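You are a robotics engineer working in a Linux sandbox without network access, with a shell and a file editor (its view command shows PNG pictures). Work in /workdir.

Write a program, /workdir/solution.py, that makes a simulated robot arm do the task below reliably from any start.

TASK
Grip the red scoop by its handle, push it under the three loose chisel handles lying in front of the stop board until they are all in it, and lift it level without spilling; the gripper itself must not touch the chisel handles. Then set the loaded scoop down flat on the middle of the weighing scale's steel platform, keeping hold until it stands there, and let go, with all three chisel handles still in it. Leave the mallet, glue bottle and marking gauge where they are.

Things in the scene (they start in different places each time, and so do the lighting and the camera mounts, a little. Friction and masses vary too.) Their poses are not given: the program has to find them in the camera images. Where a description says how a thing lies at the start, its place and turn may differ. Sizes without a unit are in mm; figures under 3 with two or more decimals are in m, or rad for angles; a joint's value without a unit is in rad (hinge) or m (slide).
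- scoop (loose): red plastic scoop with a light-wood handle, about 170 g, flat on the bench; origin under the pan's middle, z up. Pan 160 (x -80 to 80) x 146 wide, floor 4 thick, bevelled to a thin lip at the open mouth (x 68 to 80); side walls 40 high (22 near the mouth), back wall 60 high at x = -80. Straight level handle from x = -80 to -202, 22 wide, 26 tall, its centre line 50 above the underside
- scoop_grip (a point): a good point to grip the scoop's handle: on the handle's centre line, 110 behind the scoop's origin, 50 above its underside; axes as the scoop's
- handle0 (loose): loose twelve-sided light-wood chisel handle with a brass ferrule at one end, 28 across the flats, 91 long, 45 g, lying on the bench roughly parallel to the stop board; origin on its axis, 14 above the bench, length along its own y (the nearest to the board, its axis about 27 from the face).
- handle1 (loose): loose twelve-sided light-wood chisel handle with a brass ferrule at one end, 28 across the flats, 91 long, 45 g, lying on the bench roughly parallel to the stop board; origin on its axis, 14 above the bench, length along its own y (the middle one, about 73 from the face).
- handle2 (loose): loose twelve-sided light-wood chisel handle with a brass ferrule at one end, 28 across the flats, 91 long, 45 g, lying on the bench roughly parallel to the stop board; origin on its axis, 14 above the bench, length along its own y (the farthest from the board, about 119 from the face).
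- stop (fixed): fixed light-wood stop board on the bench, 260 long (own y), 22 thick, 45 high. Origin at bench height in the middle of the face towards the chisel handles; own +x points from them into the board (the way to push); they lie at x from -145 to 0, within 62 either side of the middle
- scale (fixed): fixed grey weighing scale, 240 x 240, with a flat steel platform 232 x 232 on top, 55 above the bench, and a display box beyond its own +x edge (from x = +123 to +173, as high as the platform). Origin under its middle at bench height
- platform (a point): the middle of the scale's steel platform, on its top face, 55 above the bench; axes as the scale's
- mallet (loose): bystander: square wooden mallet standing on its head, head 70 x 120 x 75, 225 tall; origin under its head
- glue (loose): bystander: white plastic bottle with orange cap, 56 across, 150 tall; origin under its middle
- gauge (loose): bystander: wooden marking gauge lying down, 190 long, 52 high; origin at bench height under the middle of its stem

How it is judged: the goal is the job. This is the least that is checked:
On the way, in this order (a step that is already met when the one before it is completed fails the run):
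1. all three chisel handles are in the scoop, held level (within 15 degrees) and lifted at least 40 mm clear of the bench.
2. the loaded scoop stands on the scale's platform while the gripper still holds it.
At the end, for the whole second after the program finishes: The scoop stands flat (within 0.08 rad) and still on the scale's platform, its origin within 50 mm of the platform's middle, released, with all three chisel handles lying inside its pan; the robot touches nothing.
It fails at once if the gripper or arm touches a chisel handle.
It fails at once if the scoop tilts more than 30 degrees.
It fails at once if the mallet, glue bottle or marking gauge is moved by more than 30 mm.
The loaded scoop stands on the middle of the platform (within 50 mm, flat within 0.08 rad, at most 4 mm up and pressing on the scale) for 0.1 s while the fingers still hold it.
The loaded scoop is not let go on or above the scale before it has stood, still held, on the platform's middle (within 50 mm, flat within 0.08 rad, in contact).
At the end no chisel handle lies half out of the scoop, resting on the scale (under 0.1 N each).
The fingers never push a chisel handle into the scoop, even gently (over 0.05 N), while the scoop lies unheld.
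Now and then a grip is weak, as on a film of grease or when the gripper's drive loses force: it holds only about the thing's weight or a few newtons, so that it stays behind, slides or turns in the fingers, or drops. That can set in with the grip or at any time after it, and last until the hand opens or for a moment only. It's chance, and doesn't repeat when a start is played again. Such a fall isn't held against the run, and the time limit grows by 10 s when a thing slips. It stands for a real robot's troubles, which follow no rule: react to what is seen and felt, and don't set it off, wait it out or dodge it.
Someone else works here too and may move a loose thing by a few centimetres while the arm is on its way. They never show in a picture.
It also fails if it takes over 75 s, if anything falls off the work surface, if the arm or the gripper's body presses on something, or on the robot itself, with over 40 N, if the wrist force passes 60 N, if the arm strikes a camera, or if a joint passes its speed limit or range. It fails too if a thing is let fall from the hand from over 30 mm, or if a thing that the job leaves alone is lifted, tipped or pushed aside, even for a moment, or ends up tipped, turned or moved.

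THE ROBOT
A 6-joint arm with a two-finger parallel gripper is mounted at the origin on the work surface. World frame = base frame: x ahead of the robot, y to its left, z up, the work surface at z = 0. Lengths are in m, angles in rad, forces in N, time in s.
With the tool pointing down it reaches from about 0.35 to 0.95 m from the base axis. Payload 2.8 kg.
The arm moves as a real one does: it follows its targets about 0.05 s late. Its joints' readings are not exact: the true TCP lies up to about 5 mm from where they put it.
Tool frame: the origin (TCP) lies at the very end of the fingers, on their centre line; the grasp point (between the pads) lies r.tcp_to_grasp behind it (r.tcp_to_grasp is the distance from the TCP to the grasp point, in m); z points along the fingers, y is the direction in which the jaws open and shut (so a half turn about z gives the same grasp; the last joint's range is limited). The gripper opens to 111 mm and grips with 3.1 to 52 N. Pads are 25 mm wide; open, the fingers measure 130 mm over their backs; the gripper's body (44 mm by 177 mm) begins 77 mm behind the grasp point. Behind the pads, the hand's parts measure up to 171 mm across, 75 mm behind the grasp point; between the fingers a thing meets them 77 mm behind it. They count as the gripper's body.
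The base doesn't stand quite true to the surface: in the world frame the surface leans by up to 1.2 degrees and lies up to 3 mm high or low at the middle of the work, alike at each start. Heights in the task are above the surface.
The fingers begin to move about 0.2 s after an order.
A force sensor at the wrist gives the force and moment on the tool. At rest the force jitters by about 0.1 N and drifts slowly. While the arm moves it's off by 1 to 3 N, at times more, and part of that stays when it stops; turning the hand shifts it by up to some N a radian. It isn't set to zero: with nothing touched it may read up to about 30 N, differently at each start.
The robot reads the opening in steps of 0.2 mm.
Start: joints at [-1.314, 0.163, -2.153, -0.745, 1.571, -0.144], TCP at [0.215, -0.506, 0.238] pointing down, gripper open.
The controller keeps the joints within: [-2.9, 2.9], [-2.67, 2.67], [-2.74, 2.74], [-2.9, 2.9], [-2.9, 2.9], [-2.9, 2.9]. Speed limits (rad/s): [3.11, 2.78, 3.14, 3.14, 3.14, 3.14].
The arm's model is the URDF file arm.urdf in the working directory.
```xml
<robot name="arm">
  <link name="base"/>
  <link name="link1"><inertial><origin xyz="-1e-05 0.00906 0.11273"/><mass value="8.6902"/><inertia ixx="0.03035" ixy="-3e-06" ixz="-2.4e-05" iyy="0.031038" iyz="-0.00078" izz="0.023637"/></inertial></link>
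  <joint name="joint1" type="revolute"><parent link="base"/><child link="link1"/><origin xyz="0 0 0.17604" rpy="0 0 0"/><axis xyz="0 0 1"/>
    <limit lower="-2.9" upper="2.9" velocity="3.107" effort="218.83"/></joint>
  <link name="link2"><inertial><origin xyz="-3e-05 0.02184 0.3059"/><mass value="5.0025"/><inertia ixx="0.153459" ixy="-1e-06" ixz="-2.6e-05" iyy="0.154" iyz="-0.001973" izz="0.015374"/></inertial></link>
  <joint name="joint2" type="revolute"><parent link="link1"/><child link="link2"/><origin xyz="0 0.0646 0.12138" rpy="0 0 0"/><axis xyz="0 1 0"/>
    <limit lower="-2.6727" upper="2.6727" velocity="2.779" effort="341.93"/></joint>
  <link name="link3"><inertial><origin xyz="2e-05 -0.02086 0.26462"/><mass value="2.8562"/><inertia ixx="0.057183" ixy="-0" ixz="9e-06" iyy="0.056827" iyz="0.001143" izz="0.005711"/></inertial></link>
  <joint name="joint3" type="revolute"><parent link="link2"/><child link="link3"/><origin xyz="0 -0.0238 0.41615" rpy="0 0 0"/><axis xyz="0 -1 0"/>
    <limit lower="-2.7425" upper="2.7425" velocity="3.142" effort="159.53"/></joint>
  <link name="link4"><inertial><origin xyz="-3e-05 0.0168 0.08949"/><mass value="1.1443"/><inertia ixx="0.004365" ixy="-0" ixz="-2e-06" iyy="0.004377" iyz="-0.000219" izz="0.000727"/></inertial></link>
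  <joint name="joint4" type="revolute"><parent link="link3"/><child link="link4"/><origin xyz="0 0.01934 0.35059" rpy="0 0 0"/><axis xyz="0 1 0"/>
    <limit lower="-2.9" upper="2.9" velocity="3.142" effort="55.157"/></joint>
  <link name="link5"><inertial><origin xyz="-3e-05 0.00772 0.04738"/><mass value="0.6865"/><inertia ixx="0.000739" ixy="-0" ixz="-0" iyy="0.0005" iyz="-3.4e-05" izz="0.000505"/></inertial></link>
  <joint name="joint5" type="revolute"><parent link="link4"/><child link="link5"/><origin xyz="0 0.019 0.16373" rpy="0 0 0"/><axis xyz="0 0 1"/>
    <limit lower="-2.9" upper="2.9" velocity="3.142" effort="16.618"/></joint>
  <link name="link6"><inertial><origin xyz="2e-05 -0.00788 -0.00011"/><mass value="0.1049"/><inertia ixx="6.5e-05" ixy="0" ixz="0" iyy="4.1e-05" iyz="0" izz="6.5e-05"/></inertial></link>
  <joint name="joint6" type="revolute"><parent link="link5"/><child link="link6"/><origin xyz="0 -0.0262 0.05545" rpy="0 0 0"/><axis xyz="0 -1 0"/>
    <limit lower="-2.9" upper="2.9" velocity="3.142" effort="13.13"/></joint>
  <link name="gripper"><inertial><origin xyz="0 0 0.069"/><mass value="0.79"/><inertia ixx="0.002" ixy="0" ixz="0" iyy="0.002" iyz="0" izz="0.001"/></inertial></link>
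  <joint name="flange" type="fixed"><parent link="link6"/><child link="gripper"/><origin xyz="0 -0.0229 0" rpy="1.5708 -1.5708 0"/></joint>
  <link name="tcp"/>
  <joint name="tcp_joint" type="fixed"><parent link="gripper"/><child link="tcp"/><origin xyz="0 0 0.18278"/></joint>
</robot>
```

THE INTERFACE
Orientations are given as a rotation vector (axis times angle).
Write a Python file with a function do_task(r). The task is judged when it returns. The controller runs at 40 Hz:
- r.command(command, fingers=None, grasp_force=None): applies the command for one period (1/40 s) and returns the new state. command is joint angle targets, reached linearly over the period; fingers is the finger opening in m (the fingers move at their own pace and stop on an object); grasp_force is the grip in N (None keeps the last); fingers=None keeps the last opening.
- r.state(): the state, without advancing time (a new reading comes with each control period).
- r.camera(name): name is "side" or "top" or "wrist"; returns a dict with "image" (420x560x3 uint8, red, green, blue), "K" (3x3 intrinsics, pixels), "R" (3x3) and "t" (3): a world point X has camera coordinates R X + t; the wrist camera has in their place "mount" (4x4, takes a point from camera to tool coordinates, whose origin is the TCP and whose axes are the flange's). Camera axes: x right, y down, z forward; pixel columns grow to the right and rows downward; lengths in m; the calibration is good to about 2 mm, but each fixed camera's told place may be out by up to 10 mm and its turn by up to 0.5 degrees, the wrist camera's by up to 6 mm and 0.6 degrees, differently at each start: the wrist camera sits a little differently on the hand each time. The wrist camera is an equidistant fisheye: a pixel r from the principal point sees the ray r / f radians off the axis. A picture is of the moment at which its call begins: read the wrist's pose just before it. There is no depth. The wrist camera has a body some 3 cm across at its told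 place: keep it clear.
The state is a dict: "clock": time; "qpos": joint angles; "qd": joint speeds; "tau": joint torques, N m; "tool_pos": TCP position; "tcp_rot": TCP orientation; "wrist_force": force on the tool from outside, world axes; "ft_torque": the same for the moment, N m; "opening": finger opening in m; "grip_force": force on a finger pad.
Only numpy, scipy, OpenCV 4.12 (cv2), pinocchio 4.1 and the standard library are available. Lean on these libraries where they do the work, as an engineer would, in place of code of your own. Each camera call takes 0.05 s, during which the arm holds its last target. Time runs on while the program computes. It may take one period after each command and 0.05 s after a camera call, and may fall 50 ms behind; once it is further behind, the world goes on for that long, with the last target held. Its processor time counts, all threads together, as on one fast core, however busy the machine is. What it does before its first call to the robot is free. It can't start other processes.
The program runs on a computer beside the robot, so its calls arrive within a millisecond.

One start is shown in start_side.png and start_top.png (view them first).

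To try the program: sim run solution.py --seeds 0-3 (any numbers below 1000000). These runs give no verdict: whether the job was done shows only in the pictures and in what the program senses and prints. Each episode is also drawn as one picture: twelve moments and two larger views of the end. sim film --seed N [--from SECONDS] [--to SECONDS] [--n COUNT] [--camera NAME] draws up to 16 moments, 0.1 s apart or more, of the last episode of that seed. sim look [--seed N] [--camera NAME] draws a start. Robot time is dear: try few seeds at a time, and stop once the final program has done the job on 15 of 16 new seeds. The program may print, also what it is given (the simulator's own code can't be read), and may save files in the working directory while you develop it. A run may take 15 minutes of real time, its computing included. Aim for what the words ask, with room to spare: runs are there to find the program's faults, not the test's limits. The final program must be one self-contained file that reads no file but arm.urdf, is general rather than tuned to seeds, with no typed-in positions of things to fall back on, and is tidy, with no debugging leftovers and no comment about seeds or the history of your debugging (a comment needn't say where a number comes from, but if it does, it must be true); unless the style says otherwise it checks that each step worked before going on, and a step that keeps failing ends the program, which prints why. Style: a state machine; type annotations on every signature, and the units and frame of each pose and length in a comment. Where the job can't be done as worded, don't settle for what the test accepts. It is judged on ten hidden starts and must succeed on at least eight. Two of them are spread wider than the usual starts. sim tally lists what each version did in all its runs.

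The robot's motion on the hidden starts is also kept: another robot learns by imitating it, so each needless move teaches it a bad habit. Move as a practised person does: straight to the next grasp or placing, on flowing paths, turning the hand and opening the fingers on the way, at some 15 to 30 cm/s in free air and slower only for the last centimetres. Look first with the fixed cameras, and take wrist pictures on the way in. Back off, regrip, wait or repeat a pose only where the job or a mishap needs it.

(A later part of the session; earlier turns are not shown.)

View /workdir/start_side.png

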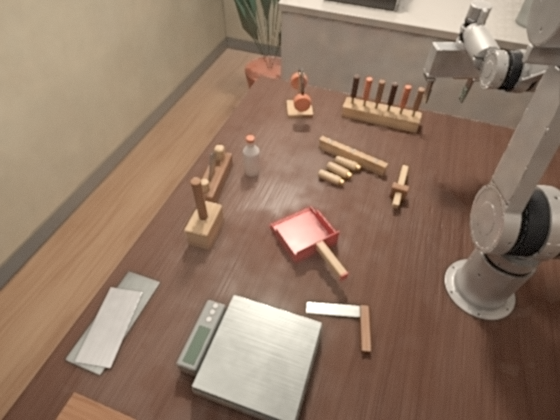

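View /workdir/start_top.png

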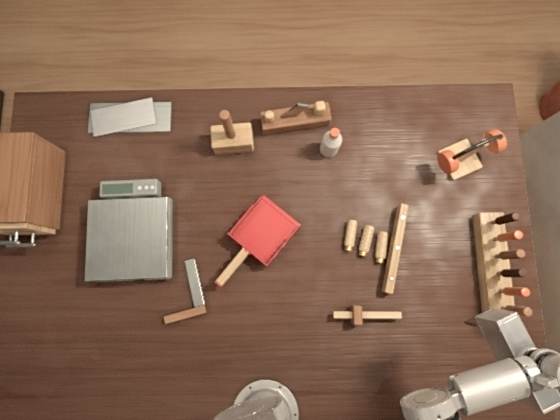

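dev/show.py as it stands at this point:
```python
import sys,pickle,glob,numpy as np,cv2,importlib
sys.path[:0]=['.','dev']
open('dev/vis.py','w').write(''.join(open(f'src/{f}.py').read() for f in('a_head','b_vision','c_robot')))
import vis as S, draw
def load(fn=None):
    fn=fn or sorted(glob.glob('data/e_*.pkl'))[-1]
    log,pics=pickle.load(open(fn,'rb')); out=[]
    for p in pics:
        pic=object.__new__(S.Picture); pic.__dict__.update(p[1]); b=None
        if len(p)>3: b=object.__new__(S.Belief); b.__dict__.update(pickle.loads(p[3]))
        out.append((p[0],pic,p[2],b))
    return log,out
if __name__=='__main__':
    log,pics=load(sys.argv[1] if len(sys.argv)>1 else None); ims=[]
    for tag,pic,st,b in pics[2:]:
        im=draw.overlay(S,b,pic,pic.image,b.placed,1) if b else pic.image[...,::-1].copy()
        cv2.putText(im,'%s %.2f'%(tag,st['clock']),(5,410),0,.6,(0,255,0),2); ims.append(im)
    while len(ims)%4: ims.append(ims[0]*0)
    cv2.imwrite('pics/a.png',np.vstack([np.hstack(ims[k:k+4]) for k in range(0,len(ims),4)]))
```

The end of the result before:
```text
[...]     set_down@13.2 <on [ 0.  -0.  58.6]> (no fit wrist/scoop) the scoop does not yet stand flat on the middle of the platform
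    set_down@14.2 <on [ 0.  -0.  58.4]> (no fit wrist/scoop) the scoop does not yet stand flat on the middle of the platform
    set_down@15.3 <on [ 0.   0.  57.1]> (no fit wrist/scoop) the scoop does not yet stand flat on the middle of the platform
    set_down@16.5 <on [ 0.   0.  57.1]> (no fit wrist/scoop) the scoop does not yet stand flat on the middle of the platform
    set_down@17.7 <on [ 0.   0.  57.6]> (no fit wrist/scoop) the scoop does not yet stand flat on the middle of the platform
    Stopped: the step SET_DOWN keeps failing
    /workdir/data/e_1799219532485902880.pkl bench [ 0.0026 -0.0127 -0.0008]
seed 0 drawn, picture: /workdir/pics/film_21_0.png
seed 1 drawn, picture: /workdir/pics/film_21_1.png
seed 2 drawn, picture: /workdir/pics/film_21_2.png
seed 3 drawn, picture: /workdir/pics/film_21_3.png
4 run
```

```bash
cd /workdir; cat > /tmp/a.py <<'E'
import sys; sys.path.insert(0,'dev')
import show,draw,numpy as np,cv2,copy
S=show.S; np.set_printoptions(precision=3,suppress=True,linewidth=200)
F={0:'1799219523880464447',1:'1799219480518471953',2:'1799219565503859967',3:'1799219532485902880'}
L={k:show.load(f'data/e_{v}.pkl') for k,v in F.items()}
for l in L[1][0][::10]+L[1][0][-1:]: print(l[1]['qpos'],l[2])
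for l in L[2][0]:
    if 5.4<l[1]['clock']<6.0: print(l[0],l[1]['clock'],l[1]['grip_force'],l[1]['opening'],l[3])
for l in L[0][0]:
    if 8.7<l[1]['clock']<9.9: print(l[0],round(l[1]['clock'],3),l[1]['wrist_force'],round(l[3],2),l[2])
ims=[]
for k,tag,j in ((0,'reach',0),(2,'reach',0),(2,'reach',1),(3,'reach',0),(2,'set_down',0),(3,'set_down',0),(0,'release',0),(2,'take_stock',0),(2,'carry',0)):
    _,pic,st,b=[p for p in L[k][1] if p[0]==tag][j]
    ims.append(draw.overlay(S,b,pic,pic.image,b.placed,1))
    if tag in('set_down','release') : ims.append(cv2.cvtColor(np.clip(pic.red*200+50,0,255).astype(np.uint8),8))
cv2.imwrite('pics/a.png',np.vstack([np.hstack(ims[k:k+3]) for k in range(0,len(ims),3)]))
E
python /tmp/a.py
```

View /workdir/pics/a.png

```text
[-1.314  0.163 -2.154 -0.744  1.571 -0.144] [ 0.214 -0.506  0.249 -1.17   0.438  0.   ]
[-1.311  0.157 -2.168 -0.753  1.571 -0.141] [ 0.219 -0.495  0.249 -1.163  0.43   0.   ]
[-1.258  0.09  -2.275 -0.824  1.573 -0.115] [ 0.239 -0.448  0.249 -1.132  0.395  0.001]
[-1.159 -0.005 -2.42  -0.922  1.575 -0.057] [ 0.267 -0.384  0.249 -1.091  0.348  0.001]
[-1.036 -0.084 -2.542 -1.014  1.572  0.025] [ 0.294 -0.319  0.249 -1.049  0.3    0.002]
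[-0.883 -0.138 -2.637 -1.103  1.552  0.134] [ 0.322 -0.255  0.249 -1.007  0.253  0.002]
[-0.69  -0.154 -2.706 -1.202  1.515  0.271] [ 0.349 -0.191  0.248 -0.965  0.205  0.003]
[-0.679 -0.153 -2.71  -1.212  1.51   0.286] [ 0.352 -0.184  0.247 -0.961  0.201  0.003]
line_up 5.4167 49.955044984817505 0.021771 0.1660203688052769
line_up 5.4417 49.9537718296051 0.021771 0.1596497881340239
line_up 5.4667 49.95351433753967 0.021771 0.16908295727853406
line_up 5.4917 49.953181743621826 0.021771 0.1648883385848809
line_up 5.5167 49.95325148105621 0.021771 0.16159120305675925
line_up 5.5417 49.95324432849884 0.021771 0.1538473154288983
line_up 5.5667 37.4644535779953 0.021771 0.04315043007906759
line_up 5.5917 22.029264271259308 0.021948 0.02713518680840479
recover 5.6167 18.35527539253235 0.021948 0.017682805817346024
recover 5.6417 50.00929355621338 0.021771 0.19383234035258623
recover 5.6667 49.99363660812378 0.021771 0.16070417939312784
recover 5.6917 49.99508500099182 0.021771 0.1817337367018456
recover 5.7167 49.995832443237305 0.021771 0.14521613724638435
recover 5.7417 49.99591648578644 0.021771 0.16324801173046927
recover 5.7667 49.996161460876465 0.021771 0.1063129034442307
recover 5.7917 49.99565899372101 0.021771 0.16239135745398076
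recover 5.8167 49.99809980392456 0.021771 0.04867581490351051
recover 5.8417 50.00064790248871 0.021771 -0.4277795449513403
recover 5.8667 50.00014901161194 0.021771 -0.49543925191581917
recover 5.8917 49.99535143375397 0.021771 -0.4414675637253796
recover 5.9167 49.9946254491806 0.021771 -0.43000601218483003
recover 5.9417 49.995190501213074 0.021771 -0.43721821676455
recover 5.9667 49.99634027481079 0.021771 -0.4316200023647221
recover 5.9917 49.997291564941406 0.021771 -0.4333282583856495
push 8.708 [  6.759   9.574 -20.721] 0.44 [ 0.608 -0.275  0.062 -1.991  0.039  0.002]
push 8.733 [  7.193   9.928 -20.717] 0.44 [ 0.608 -0.275  0.062 -1.991  0.039  0.002]
push 8.758 [  7.312  10.117 -20.908] 0.44 [ 0.608 -0.276  0.062 -1.991  0.039  0.002]
push 8.783 [  7.575   9.862 -20.963] 0.43 [ 0.608 -0.276  0.062 -1.991  0.039  0.002]
push 8.808 [  7.186   9.739 -20.875] 0.42 [ 0.608 -0.276  0.062 -1.991  0.039  0.002]
push 8.833 [  6.788   9.864 -20.76 ] 0.37 [ 0.608 -0.276  0.062 -1.991  0.039  0.002]
push 8.858 [  6.692   9.837 -20.707] 0.33 [ 0.608 -0.276  0.062 -1.991  0.039  0.002]
push 8.883 [  6.863  10.058 -20.204] 0.32 [ 0.608 -0.277  0.062 -1.991  0.039  0.002]
push 8.908 [  6.899   9.734 -19.717] 0.3 [ 0.608 -0.277  0.062 -1.991  0.039  0.002]
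push 8.933 [  6.39   10.024 -19.605] 0.28 [ 0.607 -0.277  0.062 -1.991  0.039  0.002]
push 8.958 [  6.862   9.602 -19.556] 0.26 [ 0.607 -0.277  0.062 -1.991  0.039  0.002]
push 8.983 [  6.78    9.824 -19.06 ] 0.28 [ 0.607 -0.277  0.062 -1.991  0.039  0.002]
push 9.008 [  6.958  10.024 -19.073] 0.26 [ 0.607 -0.278  0.062 -1.991  0.039  0.002]
push 9.033 [  6.9     9.738 -18.738] 0.24 [ 0.607 -0.278  0.062 -1.991  0.039  0.002]
push 9.058 [  6.493   9.829 -19.264] 0.22 [ 0.607 -0.278  0.062 -1.991  0.039  0.002]
push 9.083 [  6.36    9.684 -18.957] 0.2 [ 0.607 -0.278  0.062 -1.991  0.039  0.002]
push 9.108 [  6.596   9.955 -19.126] 0.22 [ 0.607 -0.278  0.062 -1.991  0.039  0.002]
push 9.133 [  6.99   10.048 -18.8  ] 0.2 [ 0.607 -0.279  0.062 -1.991  0.039  0.002]
push 9.158 [  7.163  10.295 -18.892] 0.2 [ 0.607 -0.279  0.062 -1.991  0.039  0.002]
push 9.183 [  7.008  10.255 -18.697] 0.2 [ 0.607 -0.279  0.062 -1.991  0.039  0.002]
push 9.208 [  7.529  14.485 -17.522] 0.6 [ 0.606 -0.279  0.062 -1.991  0.039  0.002]
push 9.233 [  8.277  17.571 -16.463] 0.82 [ 0.606 -0.279  0.062 -1.991  0.039  0.002]
lift 9.258 [  8.207  17.676 -16.224] 0.84 [ 0.607 -0.279  0.062 -1.991  0.039  0.002]
lift 9.283 [  8.393  17.691 -16.305] 0.83 [ 0.607 -0.279  0.062 -1.991  0.039  0.002]
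lift 9.308 [  8.374  17.456 -16.235] 0.81 [ 0.607 -0.278  0.062 -1.991  0.039  0.002]
lift 9.333 [  8.416  17.726 -16.341] 0.83 [ 0.607 -0.277  0.062 -1.991  0.039  0.002]
lift 9.358 [  8.341  17.754 -16.363] 0.82 [ 0.608 -0.277  0.062 -1.991  0.038  0.002]
lift 9.383 [  8.543  17.743 -16.388] 0.82 [ 0.608 -0.276  0.062 -1.991  0.036  0.002]
lift 9.408 [  8.789  16.968 -16.165] 0.81 [ 0.608 -0.276  0.062 -1.991  0.032  0.002]
lift 9.433 [  9.856  17.068 -16.879] 0.88 [ 0.608 -0.275  0.062 -1.991  0.026  0.002]
lift 9.458 [ 10.76   16.857 -18.151] 1.22 [ 0.608 -0.275  0.062 -1.991  0.018  0.002]
lift 9.483 [  9.706  15.014 -20.757] 1.29 [ 0.609 -0.274  0.062 -1.991  0.007  0.002]
lift 9.508 [  9.123  14.224 -22.038] 1.15 [ 0.609 -0.274  0.062 -1.991 -0.007  0.002]
lift 9.533 [ 10.652  12.984 -21.422] 1.18 [ 0.609 -0.273  0.062 -1.991 -0.023  0.002]
lift 9.558 [  9.406  12.588 -21.936] 1.25 [ 0.61  -0.272  0.062 -1.991 -0.042  0.002]
lift 9.583 [  8.741  12.651 -21.947] 1.16 [ 0.61  -0.271  0.061 -1.991 -0.062  0.002]
lift 9.608 [  9.546  12.397 -21.029] 1.13 [ 0.61  -0.271  0.061 -1.991 -0.082  0.002]
lift 9.633 [  9.387  12.658 -22.071] 1.12 [ 0.611 -0.27   0.061 -1.991 -0.103  0.002]
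lift 9.658 [  9.125  12.464 -21.774] 1.09 [ 0.611 -0.27   0.061 -1.991 -0.123  0.002]
lift 9.683 [  8.896  12.65  -21.833] 0.97 [ 0.611 -0.269  0.061 -1.991 -0.142  0.002]
lift 9.708 [  7.556  12.166 -22.668] 0.85 [ 0.611 -0.269  0.061 -1.991 -0.159  0.002]
lift 9.733 [  7.685  11.048 -22.108] 0.7 [ 0.611 -0.268  0.061 -1.991 -0.174  0.003]
lift 9.758 [  7.361   9.503 -21.545] 0.5 [ 0.612 -0.267  0.061 -1.992 -0.187  0.003]
lift 9.783 [  6.375   8.703 -21.481] 0.43 [ 0.613 -0.265  0.062 -1.992 -0.196  0.003]
lift 9.808 [  6.247   8.107 -21.866] 0.5 [ 0.614 -0.263  0.063 -1.992 -0.203  0.003]
lift 9.833 [  6.328   8.728 -21.976] 0.49 [ 0.615 -0.26   0.064 -1.992 -0.208  0.003]
lift 9.858 [  5.697   8.079 -20.878] 0.46 [ 0.617 -0.257  0.065 -1.992 -0.21   0.003]
lift 9.883 [  5.55    8.017 -22.514] 0.48 [ 0.618 -0.254  0.067 -1.992 -0.211  0.003]
```

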